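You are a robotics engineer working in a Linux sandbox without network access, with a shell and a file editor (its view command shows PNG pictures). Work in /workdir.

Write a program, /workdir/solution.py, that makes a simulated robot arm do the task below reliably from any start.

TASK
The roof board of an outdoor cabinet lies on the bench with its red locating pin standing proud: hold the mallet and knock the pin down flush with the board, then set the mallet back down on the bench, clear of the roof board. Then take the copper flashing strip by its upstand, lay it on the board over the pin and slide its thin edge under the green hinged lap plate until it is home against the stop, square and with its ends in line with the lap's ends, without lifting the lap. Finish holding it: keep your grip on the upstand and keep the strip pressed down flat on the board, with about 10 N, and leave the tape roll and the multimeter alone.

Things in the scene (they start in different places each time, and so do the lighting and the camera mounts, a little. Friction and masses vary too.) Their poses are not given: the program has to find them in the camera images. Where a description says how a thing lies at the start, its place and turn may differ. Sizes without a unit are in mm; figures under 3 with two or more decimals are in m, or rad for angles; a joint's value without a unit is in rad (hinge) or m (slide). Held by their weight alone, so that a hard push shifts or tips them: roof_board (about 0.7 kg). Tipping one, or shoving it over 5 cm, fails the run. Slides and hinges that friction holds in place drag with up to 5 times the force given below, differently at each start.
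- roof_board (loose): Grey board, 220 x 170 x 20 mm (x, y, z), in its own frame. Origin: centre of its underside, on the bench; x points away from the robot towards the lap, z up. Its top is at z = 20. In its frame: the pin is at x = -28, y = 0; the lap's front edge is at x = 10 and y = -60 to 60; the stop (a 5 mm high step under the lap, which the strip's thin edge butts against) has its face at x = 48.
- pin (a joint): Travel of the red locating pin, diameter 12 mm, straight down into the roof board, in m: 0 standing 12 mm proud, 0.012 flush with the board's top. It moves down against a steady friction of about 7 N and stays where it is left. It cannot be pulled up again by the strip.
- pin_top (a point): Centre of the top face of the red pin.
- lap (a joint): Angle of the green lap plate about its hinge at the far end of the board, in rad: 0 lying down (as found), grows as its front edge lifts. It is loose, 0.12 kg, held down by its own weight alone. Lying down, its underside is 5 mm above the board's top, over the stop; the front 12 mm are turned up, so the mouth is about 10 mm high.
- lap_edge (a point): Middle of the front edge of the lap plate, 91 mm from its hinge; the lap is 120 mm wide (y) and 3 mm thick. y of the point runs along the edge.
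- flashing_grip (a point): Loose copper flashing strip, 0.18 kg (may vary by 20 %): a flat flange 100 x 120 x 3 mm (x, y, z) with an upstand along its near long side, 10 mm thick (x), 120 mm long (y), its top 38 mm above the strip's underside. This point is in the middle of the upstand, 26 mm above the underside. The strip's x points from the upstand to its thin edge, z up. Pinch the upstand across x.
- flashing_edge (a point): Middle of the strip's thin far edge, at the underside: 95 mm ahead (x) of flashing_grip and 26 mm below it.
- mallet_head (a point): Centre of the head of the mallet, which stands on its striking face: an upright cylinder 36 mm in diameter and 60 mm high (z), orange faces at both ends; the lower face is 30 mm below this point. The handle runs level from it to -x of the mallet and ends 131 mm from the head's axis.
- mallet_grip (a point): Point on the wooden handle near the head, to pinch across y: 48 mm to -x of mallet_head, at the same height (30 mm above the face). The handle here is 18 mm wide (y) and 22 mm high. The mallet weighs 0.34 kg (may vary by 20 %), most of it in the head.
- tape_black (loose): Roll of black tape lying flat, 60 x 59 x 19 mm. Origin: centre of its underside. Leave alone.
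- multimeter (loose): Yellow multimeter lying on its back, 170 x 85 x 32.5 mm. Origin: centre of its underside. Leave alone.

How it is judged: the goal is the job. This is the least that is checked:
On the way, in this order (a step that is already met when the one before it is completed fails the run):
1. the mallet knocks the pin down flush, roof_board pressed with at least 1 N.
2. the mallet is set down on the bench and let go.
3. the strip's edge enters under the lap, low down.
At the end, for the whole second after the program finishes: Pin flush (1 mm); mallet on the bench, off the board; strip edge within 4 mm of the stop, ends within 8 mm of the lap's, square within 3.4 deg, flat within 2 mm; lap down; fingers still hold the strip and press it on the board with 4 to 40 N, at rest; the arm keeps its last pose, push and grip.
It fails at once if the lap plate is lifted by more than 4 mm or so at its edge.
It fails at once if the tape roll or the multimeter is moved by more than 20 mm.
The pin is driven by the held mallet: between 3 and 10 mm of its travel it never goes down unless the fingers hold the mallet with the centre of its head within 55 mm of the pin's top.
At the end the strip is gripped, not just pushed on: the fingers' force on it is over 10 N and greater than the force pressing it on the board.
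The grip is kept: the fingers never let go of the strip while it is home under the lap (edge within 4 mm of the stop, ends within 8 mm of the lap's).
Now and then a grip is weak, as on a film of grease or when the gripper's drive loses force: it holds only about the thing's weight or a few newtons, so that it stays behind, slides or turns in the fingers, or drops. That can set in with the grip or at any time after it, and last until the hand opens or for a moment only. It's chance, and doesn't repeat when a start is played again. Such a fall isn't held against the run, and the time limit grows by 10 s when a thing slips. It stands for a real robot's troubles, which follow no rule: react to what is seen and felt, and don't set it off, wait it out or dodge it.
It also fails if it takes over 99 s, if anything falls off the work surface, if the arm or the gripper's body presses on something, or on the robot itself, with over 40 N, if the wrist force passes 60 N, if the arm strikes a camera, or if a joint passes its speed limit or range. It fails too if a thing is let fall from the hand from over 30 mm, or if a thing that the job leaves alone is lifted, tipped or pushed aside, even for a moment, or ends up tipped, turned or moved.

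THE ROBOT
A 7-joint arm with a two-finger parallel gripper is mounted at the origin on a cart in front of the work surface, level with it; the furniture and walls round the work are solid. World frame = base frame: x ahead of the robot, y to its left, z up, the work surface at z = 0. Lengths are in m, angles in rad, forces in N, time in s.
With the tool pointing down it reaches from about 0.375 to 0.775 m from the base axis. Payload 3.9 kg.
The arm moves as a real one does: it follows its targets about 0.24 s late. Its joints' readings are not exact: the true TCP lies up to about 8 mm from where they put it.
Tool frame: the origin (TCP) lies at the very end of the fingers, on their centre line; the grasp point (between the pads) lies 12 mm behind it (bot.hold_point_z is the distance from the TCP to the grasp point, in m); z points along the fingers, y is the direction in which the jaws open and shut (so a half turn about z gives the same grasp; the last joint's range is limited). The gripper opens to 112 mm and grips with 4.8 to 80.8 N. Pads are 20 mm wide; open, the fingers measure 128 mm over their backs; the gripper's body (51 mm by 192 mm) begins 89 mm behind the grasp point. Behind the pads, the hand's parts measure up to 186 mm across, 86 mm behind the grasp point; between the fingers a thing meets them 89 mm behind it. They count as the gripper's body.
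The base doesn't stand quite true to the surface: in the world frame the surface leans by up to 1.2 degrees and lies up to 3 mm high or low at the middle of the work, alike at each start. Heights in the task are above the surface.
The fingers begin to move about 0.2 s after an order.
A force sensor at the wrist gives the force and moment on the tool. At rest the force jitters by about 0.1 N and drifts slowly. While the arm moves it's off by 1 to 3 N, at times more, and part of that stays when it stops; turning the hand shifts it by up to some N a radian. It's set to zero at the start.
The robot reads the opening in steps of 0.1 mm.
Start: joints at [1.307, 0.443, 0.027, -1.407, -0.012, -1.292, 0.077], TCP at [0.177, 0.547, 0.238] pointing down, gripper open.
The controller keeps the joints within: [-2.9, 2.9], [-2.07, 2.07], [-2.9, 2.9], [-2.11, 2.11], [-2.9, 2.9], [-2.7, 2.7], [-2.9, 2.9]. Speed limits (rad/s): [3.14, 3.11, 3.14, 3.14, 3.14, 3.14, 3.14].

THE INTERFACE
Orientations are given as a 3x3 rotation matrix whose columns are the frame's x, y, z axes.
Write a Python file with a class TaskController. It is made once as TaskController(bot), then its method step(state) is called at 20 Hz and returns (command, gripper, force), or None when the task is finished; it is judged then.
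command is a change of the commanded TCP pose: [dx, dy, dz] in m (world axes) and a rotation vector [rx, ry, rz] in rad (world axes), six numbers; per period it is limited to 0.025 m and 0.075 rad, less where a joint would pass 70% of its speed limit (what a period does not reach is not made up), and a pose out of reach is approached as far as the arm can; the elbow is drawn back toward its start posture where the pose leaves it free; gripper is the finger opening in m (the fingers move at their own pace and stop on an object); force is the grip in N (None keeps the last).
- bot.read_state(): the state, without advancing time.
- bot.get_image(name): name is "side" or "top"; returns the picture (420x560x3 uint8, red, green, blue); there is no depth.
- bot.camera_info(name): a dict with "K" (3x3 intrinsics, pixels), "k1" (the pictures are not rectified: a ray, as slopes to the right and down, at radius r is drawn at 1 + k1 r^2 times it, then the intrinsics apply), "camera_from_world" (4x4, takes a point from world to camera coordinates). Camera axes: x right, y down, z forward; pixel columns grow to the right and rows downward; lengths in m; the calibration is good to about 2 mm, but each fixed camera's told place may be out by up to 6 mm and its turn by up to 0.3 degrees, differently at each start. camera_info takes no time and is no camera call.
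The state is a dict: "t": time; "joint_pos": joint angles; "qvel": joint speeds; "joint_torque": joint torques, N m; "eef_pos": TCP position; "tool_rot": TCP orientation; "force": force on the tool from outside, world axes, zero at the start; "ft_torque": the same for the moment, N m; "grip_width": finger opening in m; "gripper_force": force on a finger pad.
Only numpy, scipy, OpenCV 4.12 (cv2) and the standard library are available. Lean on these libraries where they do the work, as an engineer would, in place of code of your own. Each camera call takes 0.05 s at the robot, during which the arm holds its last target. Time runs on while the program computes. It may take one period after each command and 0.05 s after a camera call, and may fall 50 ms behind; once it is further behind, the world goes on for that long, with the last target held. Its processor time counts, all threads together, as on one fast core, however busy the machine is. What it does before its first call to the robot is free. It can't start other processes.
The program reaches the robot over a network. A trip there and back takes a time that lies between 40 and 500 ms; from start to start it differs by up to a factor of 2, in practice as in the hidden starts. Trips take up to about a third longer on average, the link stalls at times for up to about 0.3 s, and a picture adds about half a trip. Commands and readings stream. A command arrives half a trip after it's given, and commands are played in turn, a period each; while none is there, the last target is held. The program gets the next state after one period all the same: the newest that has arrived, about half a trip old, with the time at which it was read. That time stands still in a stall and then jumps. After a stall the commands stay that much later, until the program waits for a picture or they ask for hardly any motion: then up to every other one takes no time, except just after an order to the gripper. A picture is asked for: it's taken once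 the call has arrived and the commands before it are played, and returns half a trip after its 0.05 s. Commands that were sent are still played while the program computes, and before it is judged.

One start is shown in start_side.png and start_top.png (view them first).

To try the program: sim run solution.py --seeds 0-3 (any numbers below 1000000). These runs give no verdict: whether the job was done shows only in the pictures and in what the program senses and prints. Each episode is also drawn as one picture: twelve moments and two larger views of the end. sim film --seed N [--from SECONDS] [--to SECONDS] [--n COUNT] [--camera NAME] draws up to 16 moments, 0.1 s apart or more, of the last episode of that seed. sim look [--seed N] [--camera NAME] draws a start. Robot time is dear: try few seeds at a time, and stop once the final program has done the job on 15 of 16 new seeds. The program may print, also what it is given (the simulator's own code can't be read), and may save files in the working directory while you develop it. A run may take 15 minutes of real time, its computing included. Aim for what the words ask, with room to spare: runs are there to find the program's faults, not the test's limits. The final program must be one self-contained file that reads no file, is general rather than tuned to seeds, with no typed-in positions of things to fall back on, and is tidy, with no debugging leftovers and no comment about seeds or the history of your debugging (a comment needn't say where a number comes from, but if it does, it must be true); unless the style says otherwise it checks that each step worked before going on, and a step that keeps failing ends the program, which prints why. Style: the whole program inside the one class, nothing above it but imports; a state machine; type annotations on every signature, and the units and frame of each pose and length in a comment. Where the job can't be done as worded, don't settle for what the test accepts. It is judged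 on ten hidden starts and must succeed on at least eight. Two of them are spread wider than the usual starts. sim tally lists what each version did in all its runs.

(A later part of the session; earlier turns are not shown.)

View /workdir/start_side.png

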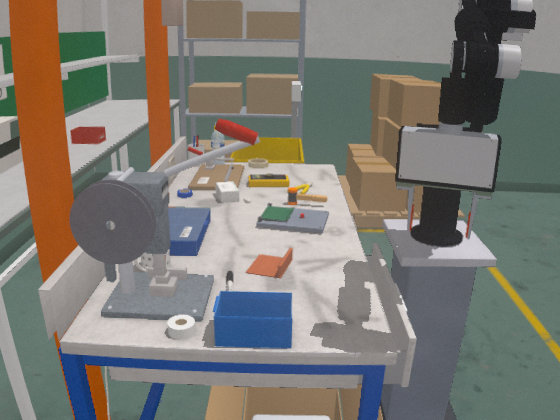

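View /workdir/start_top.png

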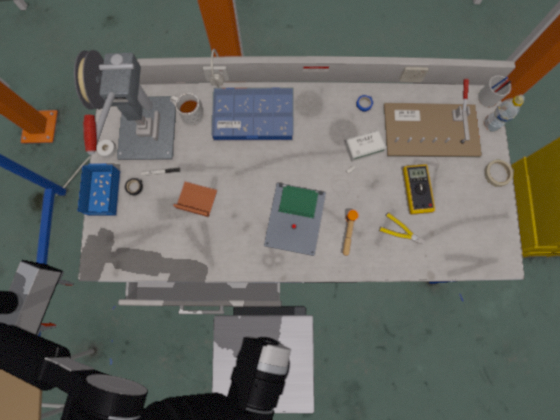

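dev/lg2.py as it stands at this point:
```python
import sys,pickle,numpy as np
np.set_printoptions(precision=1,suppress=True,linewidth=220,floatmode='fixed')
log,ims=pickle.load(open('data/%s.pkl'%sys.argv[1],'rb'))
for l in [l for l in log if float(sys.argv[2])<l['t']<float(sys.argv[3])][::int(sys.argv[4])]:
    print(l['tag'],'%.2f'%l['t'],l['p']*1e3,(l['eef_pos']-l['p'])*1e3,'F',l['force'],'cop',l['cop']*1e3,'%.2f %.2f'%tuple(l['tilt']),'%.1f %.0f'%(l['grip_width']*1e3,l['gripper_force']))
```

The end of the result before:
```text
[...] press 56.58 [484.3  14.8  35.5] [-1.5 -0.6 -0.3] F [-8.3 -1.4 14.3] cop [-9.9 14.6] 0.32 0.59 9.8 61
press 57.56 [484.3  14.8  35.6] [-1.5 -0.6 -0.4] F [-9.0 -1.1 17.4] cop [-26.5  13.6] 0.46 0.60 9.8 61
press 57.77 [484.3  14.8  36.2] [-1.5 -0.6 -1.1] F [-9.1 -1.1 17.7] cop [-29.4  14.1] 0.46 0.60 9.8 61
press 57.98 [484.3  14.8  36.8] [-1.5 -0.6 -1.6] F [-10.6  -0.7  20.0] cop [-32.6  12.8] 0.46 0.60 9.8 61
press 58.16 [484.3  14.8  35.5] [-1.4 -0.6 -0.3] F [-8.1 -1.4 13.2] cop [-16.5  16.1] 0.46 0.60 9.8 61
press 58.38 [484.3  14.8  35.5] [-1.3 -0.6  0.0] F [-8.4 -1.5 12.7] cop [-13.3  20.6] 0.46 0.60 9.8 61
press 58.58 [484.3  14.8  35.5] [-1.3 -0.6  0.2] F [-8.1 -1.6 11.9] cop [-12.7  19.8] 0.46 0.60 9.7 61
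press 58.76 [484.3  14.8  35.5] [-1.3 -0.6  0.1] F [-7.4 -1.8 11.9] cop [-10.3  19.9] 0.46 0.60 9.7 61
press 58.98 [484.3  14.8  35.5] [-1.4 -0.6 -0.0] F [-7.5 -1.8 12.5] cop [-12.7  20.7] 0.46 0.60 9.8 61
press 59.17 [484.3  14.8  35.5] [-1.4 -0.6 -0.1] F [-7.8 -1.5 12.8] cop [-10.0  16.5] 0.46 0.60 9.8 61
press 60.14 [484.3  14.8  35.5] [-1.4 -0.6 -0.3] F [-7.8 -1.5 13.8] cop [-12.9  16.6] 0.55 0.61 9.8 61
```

```bash
cd /workdir; sed -n 725,760p solution.py; cat dev/fits.py; python3 - <<'E'
import pickle,numpy as np
np.set_printoptions(precision=1,suppress=True)
log,f=pickle.load(open('data/r517_364.pkl','rb'))
for x in f: print('%.1f'%x['t'],x['state'],x['name'],x['pose'][0]*1e3,'%.3f'%x['pose'][1][2,2],'%.2f'%x['share'])
E
python3 dev/lg2.py r517_364 4 12 3
```

```text
        """Follow the loose board: first as if barely moved, then as if shoved."""
        for spread, search in ((0.3 * self.LYING, 3), (2 * self.LYING, 10)):
            pose, share = self._fit("board", self.pose["board"], spread, search)
            if share > 0.75:
                self.pose["board"] = pose
                return

    def _look_at_held(self) -> Check:
        """Measure where the thing is in the hand; false if it has slipped badly or is gone."""
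        yield from self._look()
        self._track_board()
        guess = self.tool.then(self.in_hand)
        seen, share = self._fit(self.thing, guess, self.IN_HAND, 7)
        tilt = np.linalg.norm(np.cross(seen.rot[:, 2], guess.rot[:, 2]))
        if share < 0.4 or tilt > 0.11 or abs(seen.pos[2] - guess.pos[2]) > 0.010:
            return False
        placed = self.Pose(seen.pos, guess.rot)
        if self.thing == "mallet" and share > 0.85:  # the pads fix all its turns but the one about the pinch
            pinch = self.tool.rot[:, 1]
            placed = placed.moved(0.0, pinch * (pinch @ Rotation.from_matrix(seen.rot @ guess.rot.T).as_rotvec()))
        self.in_hand = self.tool.inverse().then(placed)
        return True

    def _laid_error(self, tool: Pose) -> tuple[float, float, float]:
        """What takes the strip home from a TCP pose: along the board's x and y (m), and a turn (rad)."""
        strip = self.pose["board"].inverse().then(tool.then(self.in_hand))
        return self.STOP_X - strip.pos[0], -strip.pos[1], -strip.yaw()

    def _look_at_laid(self) -> Check:
        """Measure the strip and the lap together, with the thin edge known to be on the board."""
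        yield from self._look()
        self._track_board()
        guess = self._at_height(self.tool.then(self.in_hand), self.BOARD_TOP)
        seen, share = self._fit("strip", guess, self.ON_EDGE, 3)
        if share > 0.5:
            self.in_hand = self.tool.inverse().then(seen)
import sys,pickle,numpy as np,cv2
sys.path.insert(0,'/workdir');sys.dont_write_bytecode=True
from solution import TaskController as T
from scipy.spatial.transform import Rotation as Ro
np.set_printoptions(precision=1,suppress=True,linewidth=200)
class Bot:
    def get_image(s,c):return s.ims[c]
def load(f):
    b=Bot();b.ims=f['ims'];c=T(b);P=T.Pose
    c.view={k:P(*v) for k,v in f['view'].items()};c.lens=f['lens'];c.tool=P(*f['tool']);c.readings.append({'width':f['width']});c.pose['board']=P(*f['board']);c.lowest_z=f['bz'];c.shapes['board'].pop();c._photograph('top','side');return c
def tile(c,f,pose,Z=5,h=32):
    out=[]
    for cam in('top','side'):
        u=c._project(cam,pose.apply([[-.03,0,.015]]))[0].round();o=u-h+.5
        im=cv2.resize(cv2.getRectSubPix(f['ims'][cam],(2*h,2*h),tuple(u)),None,fx=Z,fy=Z,interpolation=cv2.INTER_CUBIC)
        for n,p in((f['name'],pose),('board',c.pose['board'])):
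            for _,q in c.shapes[n]: cv2.polylines(im,[((c._hull(cam,p.apply(q))-o+.5)*Z).astype(np.int32)],True,(0,0,255))
        for q in c._find_edges(cam,f['name'],pose,0).pixels: cv2.circle(im,tuple(((q-o+.5)*Z).astype(int).tolist()),1,(255,255,0),-1)
        cv2.putText(im,'%s %.0f'%(f['state'],f['t']),(3,14),0,.5,(255,0,255),1);out.append(im[...,::-1])
    return np.hstack(out)
if __name__=='__main__':
    t=[]
    for n in sys.argv[2:]:
        for f in pickle.load(open('data/%s.pkl'%n,'rb'))[1]:
            if f['name']!='board' and f['state'] in sys.argv[1].split(','):
                c=load(f);t.append(tile(c,f,T.Pose(*f['pose'])))
    t=t[:15]
    while len(t)%3:t.append(t[0]*0)
    cv2.imwrite('pics/z.png',np.vstack([np.hstack(t[i:i+3]) for i in range(0,len(t),3)]))
15.3 recover board [478.4 -11.1   0. ] 1.000 0.94
15.3 recover mallet [ 518.3 -361.9    0. ] 1.000 0.61
18.8 find board [477.9 -11.   -0. ] 1.000 0.92
18.8 find mallet [ 403.7 -371.9   23.4] 0.995 0.49
18.8 find mallet [ 517.  -360.9    0.5] 1.000 0.75
21.6 find board [478. -11.  -0.] 1.000 0.94
24.4 find board [477.9 -10.8  -0. ] 1.000 0.91
24.4 find mallet [ 535.9 -497.9  -13.7] 0.945 0.64
24.4 find mallet [ 632.5 -503.1  -11.4] 0.953 0.44
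24.4 find mallet [ 517.  -360.9    0.3] 1.000 0.75
24.4 find mallet [ 403.7 -372.2   23. ] 0.995 0.53
27.3 find board [478. -11.  -0.] 1.000 0.94
27.3 find mallet [ 517.  -360.9    0.4] 1.000 0.76
27.3 find mallet [ 403.7 -372.3   22.3] 0.996 0.38
27.3 find mallet [ 517.2 -360.9    0. ] 1.000 0.76
41.4 aim board [478.7 -11.2  -0. ] 1.000 0.94
41.4 aim mallet [457.   -9.7  46.1] 1.000 0.94
54.8 knock board [478.6 -11.3  -0. ] 1.000 0.92
54.8 knock mallet [454.2  -2.5  47.6] 1.000 0.97
77.0 lay board [478.4 -10.7  -0. ] 1.000 0.84
77.0 lay strip [474.6  -9.   45.6] 1.000 0.92
85.2 insert board [478.4 -11.   -0. ] 1.000 0.92
85.2 insert strip [515.9 -17.4  20. ] 1.000 1.00
94.9 press board [479.3 -11.1  -0. ] 1.000 0.92
94.9 press strip [528.  -20.2  20. ] 1.000 1.00
pick 4.11 [ 555.7 -216.7  118.0] [ 20.4 337.6  45.7] F [ 2.3  3.2 -0.3] cop [179.0 -60.0] 0.06 -0.05 64.0 0
pick 4.24 [ 538.0 -260.2  111.9] [ 48.8 322.3  43.9] F [ 3.4  0.6 -1.6] cop [279.7  30.1] 0.04 -0.04 64.0 0
pick 4.32 [ 520.0 -296.6  106.6] [ 70.2 325.6  44.8] F [ 1.6  0.0 -1.0] cop [185.2  36.2] 0.03 -0.03 64.0 0
pick 4.53 [ 503.3 -325.6  102.2] [ 86.7 265.4  37.5] F [1.8 2.4 0.6] cop [184.6 -98.7] 0.02 -0.02 64.0 0
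pick 4.64 [ 489.2 -347.5   98.9] [ 95.2 240.2  34.6] F [3.7 1.3 0.3] cop [279.0 -36.0] 0.01 -0.01 64.0 0
pick 4.86 [ 478.9 -362.3   96.5] [ 87.2 175.8  26.3] F [2.9 1.4 0.4] cop [189.3   2.6] 0.00 -0.00 64.0 0
pick 5.02 [ 473.1 -370.2   95.2] [ 75.4 133.9  20.7] F [ 1.5  0.7 -0.1] cop [238.3 -57.1] 0.00 -0.00 64.0 0
pick 5.13 [ 472.0 -371.7   94.5] [ 62.5 103.4  17.0] F [1.3 1.2 0.3] cop [159.7 -91.5] 0.00 -0.00 64.0 0
pick 5.30 [ 472.0 -371.7   88.0] [42.0 64.3 18.4] F [ 2.6  2.2 -0.4] cop [257.9 -78.4] 0.00 -0.00 64.0 0
pick 5.44 [ 472.0 -371.7   74.7] [25.9 37.9 28.1] F [ 1.1  1.1 -0.8] cop [ 197.1 -100.5] 0.00 -0.00 64.0 0
pick 5.61 [ 472.0 -371.7   57.5] [12.9 18.5 41.7] F [ 2.5  1.4 -0.7] cop [ 207.5 -103.6] 0.00 -0.00 64.0 0
pick 5.73 [ 472.0 -371.7   39.7] [ 6.5  9.3 57.6] F [ 2.7  0.5 -0.1] cop [288.9 -43.2] 0.00 -0.00 64.0 0
pick 5.85 [ 472.0 -371.7   24.8] [ 2.9  4.3 71.2] F [2.0 1.5 0.4] cop [209.3 -86.5] 0.00 -0.00 64.0 0
pick 6.06 [ 472.0 -371.7   15.8] [ 1.2  1.2 75.5] F [2.6 2.0 0.2] cop [ 239.4 -134.0] 0.00 -0.00 64.0 0
pick 6.18 [ 472.0 -371.7   14.0] [ 0.9  0.7 69.2] F [2.3 2.0 0.1] cop [ 215.8 -117.5] 0.00 -0.00 64.0 0
pick 6.33 [ 472.0 -371.7   14.0] [ 0.6  0.5 55.7] F [1.4 1.4 0.5] cop [ 192.1 -136.9] 0.00 -0.00 64.0 0
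pick 6.42 [ 472.0 -371.7   14.0] [ 0.4  0.4 45.7] F [1.6 1.3 0.5] cop [ 139.0 -106.7] 0.00 -0.00 64.0 0
pick 6.58 [ 472.0 -371.7   14.0] [ 0.2  0.4 27.2] F [ 2.4  1.4 -0.8] cop [241.5 -83.6] 0.00 -0.00 64.0 0
pick 6.82 [ 472.0 -371.7   14.0] [-0.0  0.4  8.1] F [ 3.0  2.5 -0.7] cop [ 272.9 -137.6] 0.00 -0.00 64.0 0
pick 6.97 [ 472.0 -371.7   14.0] [0.0 0.4 3.1] F [ 2.3  1.4 -0.1] cop [243.4 -82.8] 0.00 -0.00 64.0 0
pick 7.11 [ 472.0 -371.7   14.0] [0.2 0.4 1.8] F [2.2 2.6 2.3] cop [ 228.4 -114.9] 0.00 -0.00 64.0 1
pick 7.24 [ 472.0 -371.7   14.0] [0.2 0.6 0.9] F [2.1 3.0 3.4] cop [ 170.7 -105.2] 0.00 -0.00 63.9 1
pick 7.39 [ 472.0 -371.7   14.0] [0.1 0.8 0.1] F [2.3 3.8 3.1] cop [ 167.5 -108.4] 0.00 -0.00 63.9 1
pick 7.57 [ 472.0 -371.7   14.0] [-0.2  1.0 -0.8] F [2.9 3.9 3.3] cop [166.4 -94.2] 0.00 -0.00 63.9 1
pick 7.71 [ 472.0 -371.7   14.0] [-0.4  1.1 -1.4] F [3.1 4.8 3.5] cop [ 183.7 -107.2] 0.00 -0.00 63.9 1
pick 7.87 [ 472.0 -371.7   14.0] [-0.7  1.2 -2.0] F [3.0 4.5 3.1] cop [175.5 -96.5] 0.00 -0.00 63.9 2
pick 7.95 [ 472.0 -371.7   14.0] [-0.7  1.2 -1.6] F [2.8 4.0 0.5] cop [226.9 -98.7] 0.00 -0.00 63.9 1
pick 8.14 [ 472.0 -371.7   14.0] [-0.7  1.1 -0.7] F [ 2.3  5.0 -1.9] cop [227.8 -67.7] 0.00 -0.00 63.9 1
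pick 8.26 [ 472.0 -371.7   14.0] [-0.6  1.0 -0.2] F [ 1.9  5.2 -2.0] cop [237.2 -61.7] 0.00 -0.00 63.9 2
pick 8.40 [ 472.0 -371.7   14.0] [-0.5  0.9  0.2] F [ 1.9  5.3 -2.1] cop [244.1 -43.2] 0.00 -0.00 63.9 2
pick 8.57 [ 472.0 -371.7   14.0] [-0.4  0.8  0.4] F [ 1.1  6.0 -2.5] cop [275.4 -28.5] 0.00 -0.00 63.9 2
pick 8.73 [ 472.0 -371.7   14.0] [-0.3  0.7  0.4] F [ 0.9  6.3 -2.9] cop [259.4 -34.4] 0.00 -0.00 63.9 2
pick 8.88 [ 472.0 -371.7   14.0] [-0.3  0.7  0.4] F [ 0.1 -0.0  0.0] cop [-1.0  0.1] -0.00 0.00 63.9 2
pick 9.07 [ 472.0 -371.7   14.0] [-0.3  0.7  0.4] F [-0.1  0.0 -0.0] cop [3.5 3.4] -0.00 0.00 63.9 2
pick 9.18 [ 472.0 -371.7   14.0] [-0.3  0.7  0.4] F [-0.2 -0.0 -0.2] cop [ 2.0 -6.6] -0.00 0.00 63.9 2
pick 9.31 [ 472.0 -371.7   14.0] [-0.3  0.7  0.4] F [-0.1  0.0  0.1] cop [4.0 4.3] -0.00 0.00 63.9 2
pick 9.47 [ 472.0 -371.7   14.0] [-0.3  0.7  0.4] F [-0.1  0.0  0.0] cop [4.2 2.8] -0.00 0.00 63.9 2
pick 9.67 [ 472.0 -371.7   14.0] [-0.3  0.7  0.4] F [ 0.2 -0.2  0.4] cop [ -1.4 -23.9] -0.00 0.00 63.8 2
pick 9.82 [ 472.0 -371.7   14.0] [ 0.6 -1.6  1.2] F [ 1.7 -4.7  2.6] cop [-13.6 -34.0] -0.00 0.00 49.5 0
pick 9.96 [ 472.0 -371.7   14.0] [ 1.2 -1.3  1.3] F [ 1.7 -4.7  3.0] cop [-20.7 -35.0] -0.00 0.00 32.0 0
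pick 10.11 [ 472.0 -371.7   14.0] [ 1.4 -1.1  1.2] F [ 1.9 -4.4  5.0] cop [-41.6 -33.0] -0.00 0.00 17.5 79
pick 10.22 [ 472.0 -371.7   14.6] [ 1.4 -1.0  0.6] F [ 2.1 -6.0  4.2] cop [-24.2 -31.0] -0.00 0.00 17.5 79
pick 10.40 [ 472.0 -371.7   21.3] [ 1.3 -0.8 -6.2] F [ 2.3 -6.2  5.7] cop [-25.9 -29.5] -0.00 0.00 17.5 79
pick 10.56 [ 472.0 -371.7   26.0] [  1.1  -0.5 -10.9] F [ 2.9 -5.7  6.7] cop [-31.0 -29.0] -0.00 0.00 17.5 79
pick 10.72 [ 472.0 -371.7   26.0] [  0.9  -0.2 -11.0] F [ 3.1 -6.0  7.8] cop [-30.4 -36.3] -0.00 0.00 17.5 79
pick 10.83 [ 472.0 -371.7   26.0] [  0.8  -0.1 -11.0] F [ 3.3 -5.9  8.2] cop [-31.9 -31.2] -0.00 0.00 17.5 79
pick 10.99 [ 472.0 -371.7   26.0] [  0.3   0.4 -10.9] F [ 2.8 -5.9  3.3] cop [-23.7 -33.7] -0.00 0.00 17.5 79
pick 11.07 [ 472.0 -371.7   26.0] [ -0.7   1.4 -10.3] F [ 2.3 -5.2 -0.6] cop [-31.1 -41.5] -0.00 0.00 17.5 79
pick 11.27 [ 472.0 -371.7   26.0] [-2.1  2.1 -4.9] F [ 2.0 -4.8 -0.6] cop [-39.2 -33.2] -0.00 0.00 17.5 79
pick 11.44 [ 472.0 -371.7   26.0] [-2.3  2.1 -1.8] F [ 1.4 -4.6 -1.1] cop [-10.5 -35.8] -0.00 0.00 17.5 79
pick 11.62 [ 472.0 -371.7   26.0] [-0.8  1.0 -0.2] F [ 1.7 -4.7 -1.0] cop [-30.2 -62.0] -0.00 0.00 17.5 79
recover 11.74 [ 472.0 -371.7   25.4] [-0.4  0.7  0.8] F [ 1.8 -4.5 -1.3] cop [-14.0 -54.0] -0.00 0.00 17.5 79
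recover 11.90 [ 472.0 -371.7   18.7] [-0.1  0.5  7.8] F [ 1.7 -4.8 -1.3] cop [-12.7 -45.6] -0.00 0.00 17.5 79
```

```bash
cd /workdir; sim film --seed 18 --from 6 --to 12 --n 8 --camera side; python3 - <<'E'
import pickle,numpy as np,cv2
log,f=pickle.load(open('data/r517_364.pkl','rb'))
a=f[0]['ims'];b=f[3]['ims']
im=np.vstack([np.hstack([a['top'],a['side']]),np.hstack([b['top'],b['side']])])
cv2.imwrite('pics/z.png',cv2.resize(im,None,fx=1.6,fy=1.6,interpolation=cv2.INTER_CUBIC)[...,::-1])
E
```

View /workdir/pics/z.png

```text
picture: /workdir/pics/part_3_18.png
```

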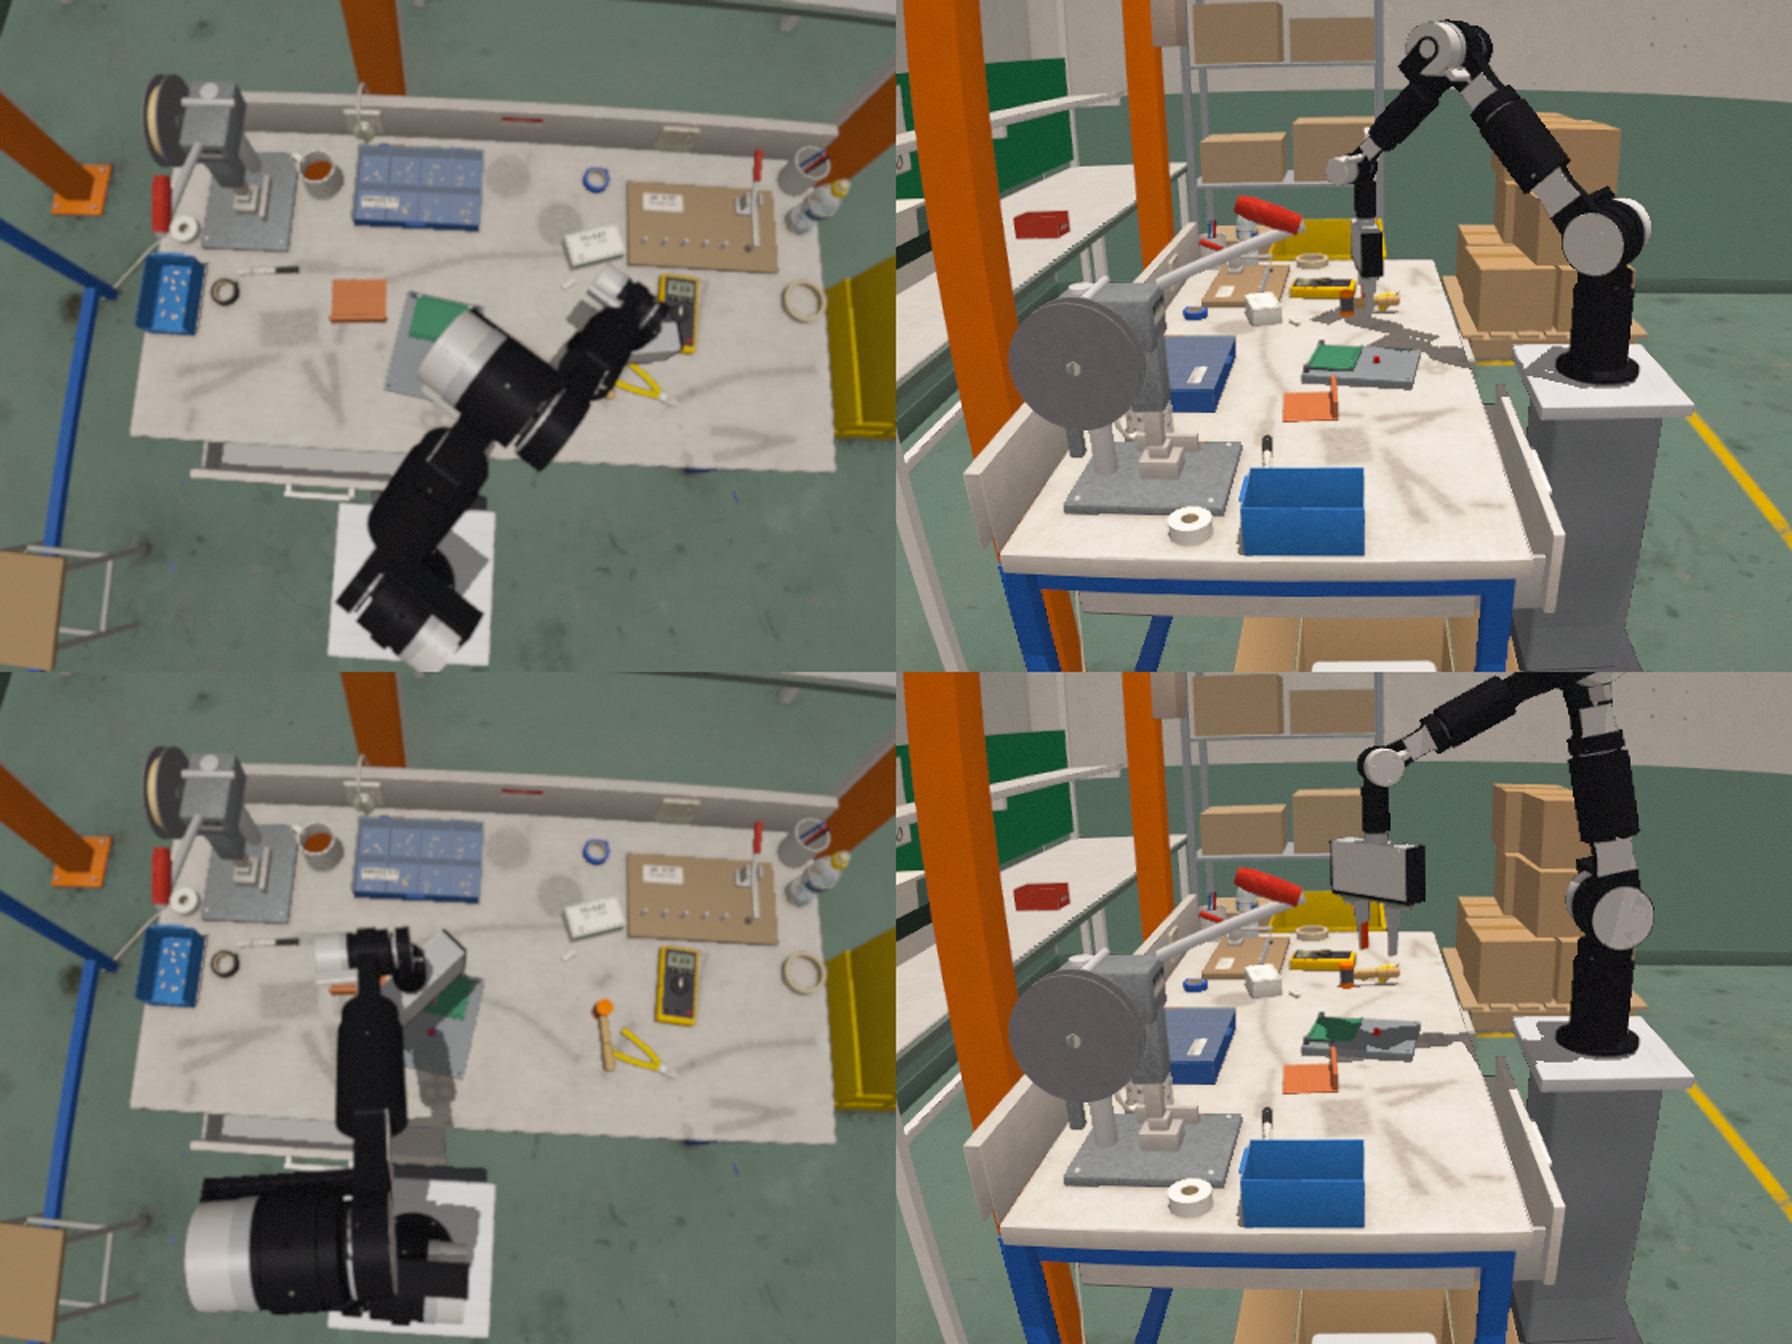

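```bash
cd /workdir; sim look --seed 200 --camera top; for s in $(seq 201 229); do sim look --seed $s --camera top >/dev/null; done; ls -t pics | head -5
```

```text
picture: /workdir/pics/look_1.png
look_30.png
look_29.png
look_28.png
look_27.png
look_26.png
```

```bash
cd /workdir; python3 - <<'E'
import cv2,numpy as np
t=[cv2.imread('pics/look_%d.png'%i) for i in range(1,31)]
print(t[0].shape)
s=t[0].shape[1]/560
t=[cv2.resize(x[int(95*s):int(295*s),int(90*s):int(510*s)],(420,200),interpolation=cv2.INTER_AREA) for x in t]
cv2.imwrite('pics/z.png',np.vstack([np.hstack(t[i:i+4]) for i in range(0,28,4)]))
E
```

View /workdir/pics/z.png

```text
(420, 560, 3)
```

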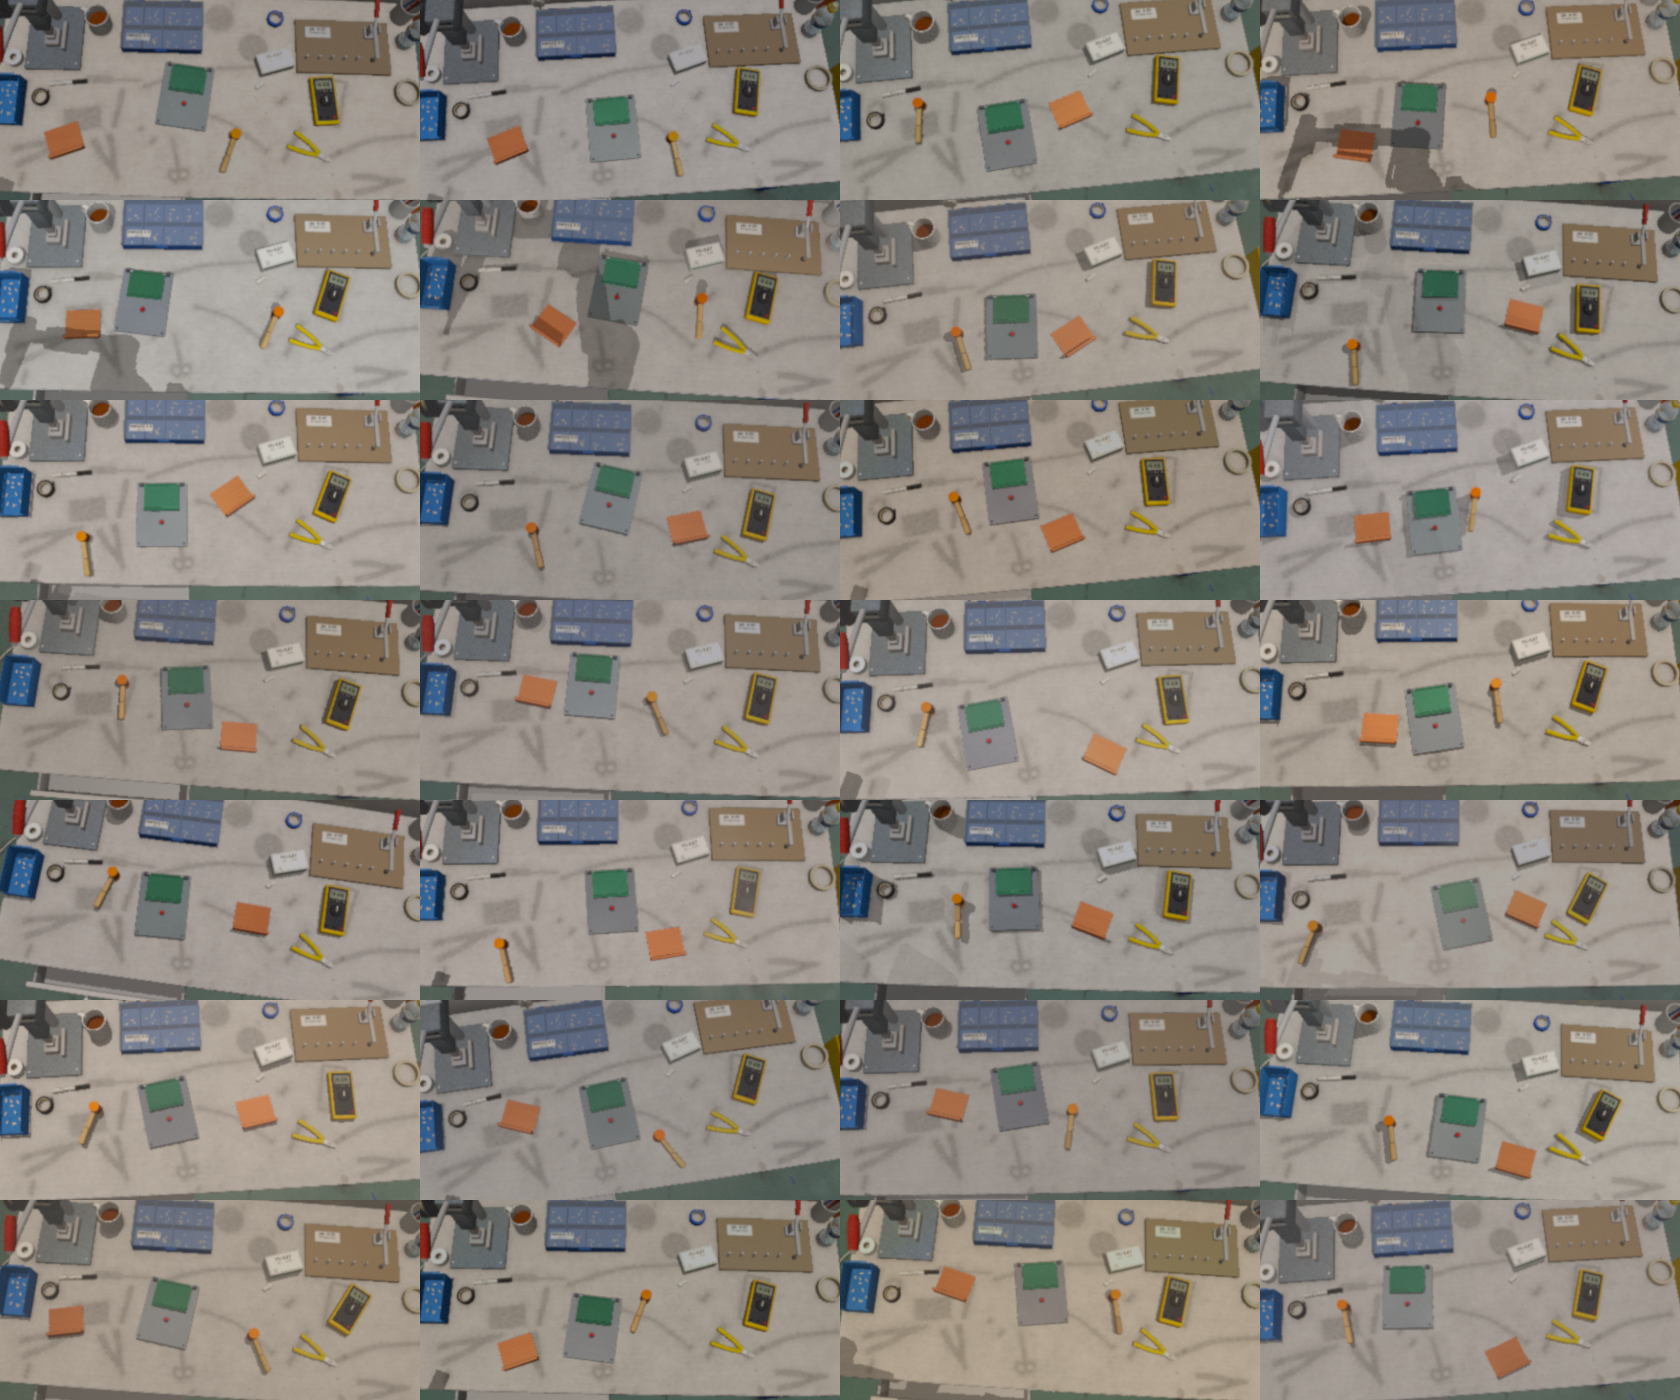

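```bash
cd /workdir; python3 - <<'E'
import pickle,numpy as np,glob,os
np.set_printoptions(precision=1,suppress=True)
for n in sorted(glob.glob('data/r*_*.pkl'),key=os.path.getmtime)[-26:]:
    log,f=pickle.load(open(n,'rb'))
    o=[]
    for st in('aim','lay'):
        x=[x for x in f if x['state']==st and x['name']!='board']
        if x:o.append((x[0]['pose'][0]-x[0]['guess'][0])*1e3)
    pad=max(l['gripper_force'] for l in log if l['tag']=='pick' and l['grip_width']>.0635)
    print(n,*o,'%.2f'%pad)
E
grep -n OPENING solution.py
```

```text
data/r474_151.pkl [-4.4 -3.6 -2.6] [-0.5 -5.8 -2.4] 0.00
data/r576_292.pkl [ 2.9 -6.7 -1.5] [-2.7  2.3 -0.7] 0.00
data/r486_219.pkl [ 2.9 -8.7 -2.9] [-4.2  2.8 -0.5] 0.00
data/r525_313.pkl [ 0.7  0.2 -3. ] [ 1.   1.4 -1.6] 0.00
data/r398_366.pkl [-4.7 -0.9 -1.6] [-4.5 -8.3 -2.3] 0.00
data/r579_233.pkl [ 3.2 -7.2 -0.7] [-0.8  1.  -1. ] 0.00
data/r417_287.pkl [2.5 5.3 0.6] 0.00
data/r473_150.pkl 0.70
data/r508_188.pkl [-10.6  -4.   -0.5] 0.00
data/r468_195.pkl [-1.   2.9  0.4] [ 5.1 -7.  -2.7] 0.00
data/r410_308.pkl [-1.2 -2.9 -1.7] [-1.8 -5.2 -2.4] 0.00
data/r469_395.pkl 0.00
data/r502_362.pkl [ 2.3 -6.9 -1.4] [-4.2  1.  -3.5] 0.00
data/r540_270.pkl [-1.8 -0.2 -0.7] [-1.2 -2.8 -1.4] 0.00
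data/r581_249.pkl [ 1.6 -3.  -1.1] [ 0.3  2.9 -0.9] 0.00
data/r399_330.pkl [-0.8 -0.1  0. ] [ 1.4 -0.8 -0.4] 0.00
data/r488_139.pkl [ 2.  -5.  -0.2] [-4.   5.7  0.1] 0.00
data/r506_280.pkl [ 3.5 -5.8 -1.4] [-6.2  0.5 -0.6] 0.00
data/r516_154.pkl [ 2.9 -2.6 -1.3] [ 5.1  2.  -0.8] 0.00
data/r464_208.pkl [ 1.1 -8.2 -1.4] [-1.9 -8.  -0.8] 0.00
data/r517_364.pkl [ 3.4 -3.3 -0.6] [-0.2  1.2 -1. ] 2.12
data/r398_289.pkl [  1.5 -13.7  -3.9] [-0.6  0.1 -0.8] 0.00
data/r543_291.pkl [  2.6 -10.7  -3.1] [-3.2  2.1 -1.8] 0.00
data/r502_280.pkl [ 2.1 -8.3 -2.6] [-5.2 -0.7 -2.4] 0.00
data/r551_152.pkl [-2.  -0.1  1.1] [-0.5 -3.5 -1.6] 0.00
85:    OPENING = 0.064  # m
120:        self.opening, self.grip = self.OPENING, self.GRIP["mallet"]  # m, N
205:        self.opening, self.grip = self.OPENING, self.GRIP[name]
220:            if widths[-1] < self.OPENING - 0.01 and np.ptp(widths) < 0.0005:
483:        tips = tool.apply(self._box((-0.01, 0.01), self.OPENING / 2 + 0.008, (0.0,)))
565:        self.opening = self.OPENING
```

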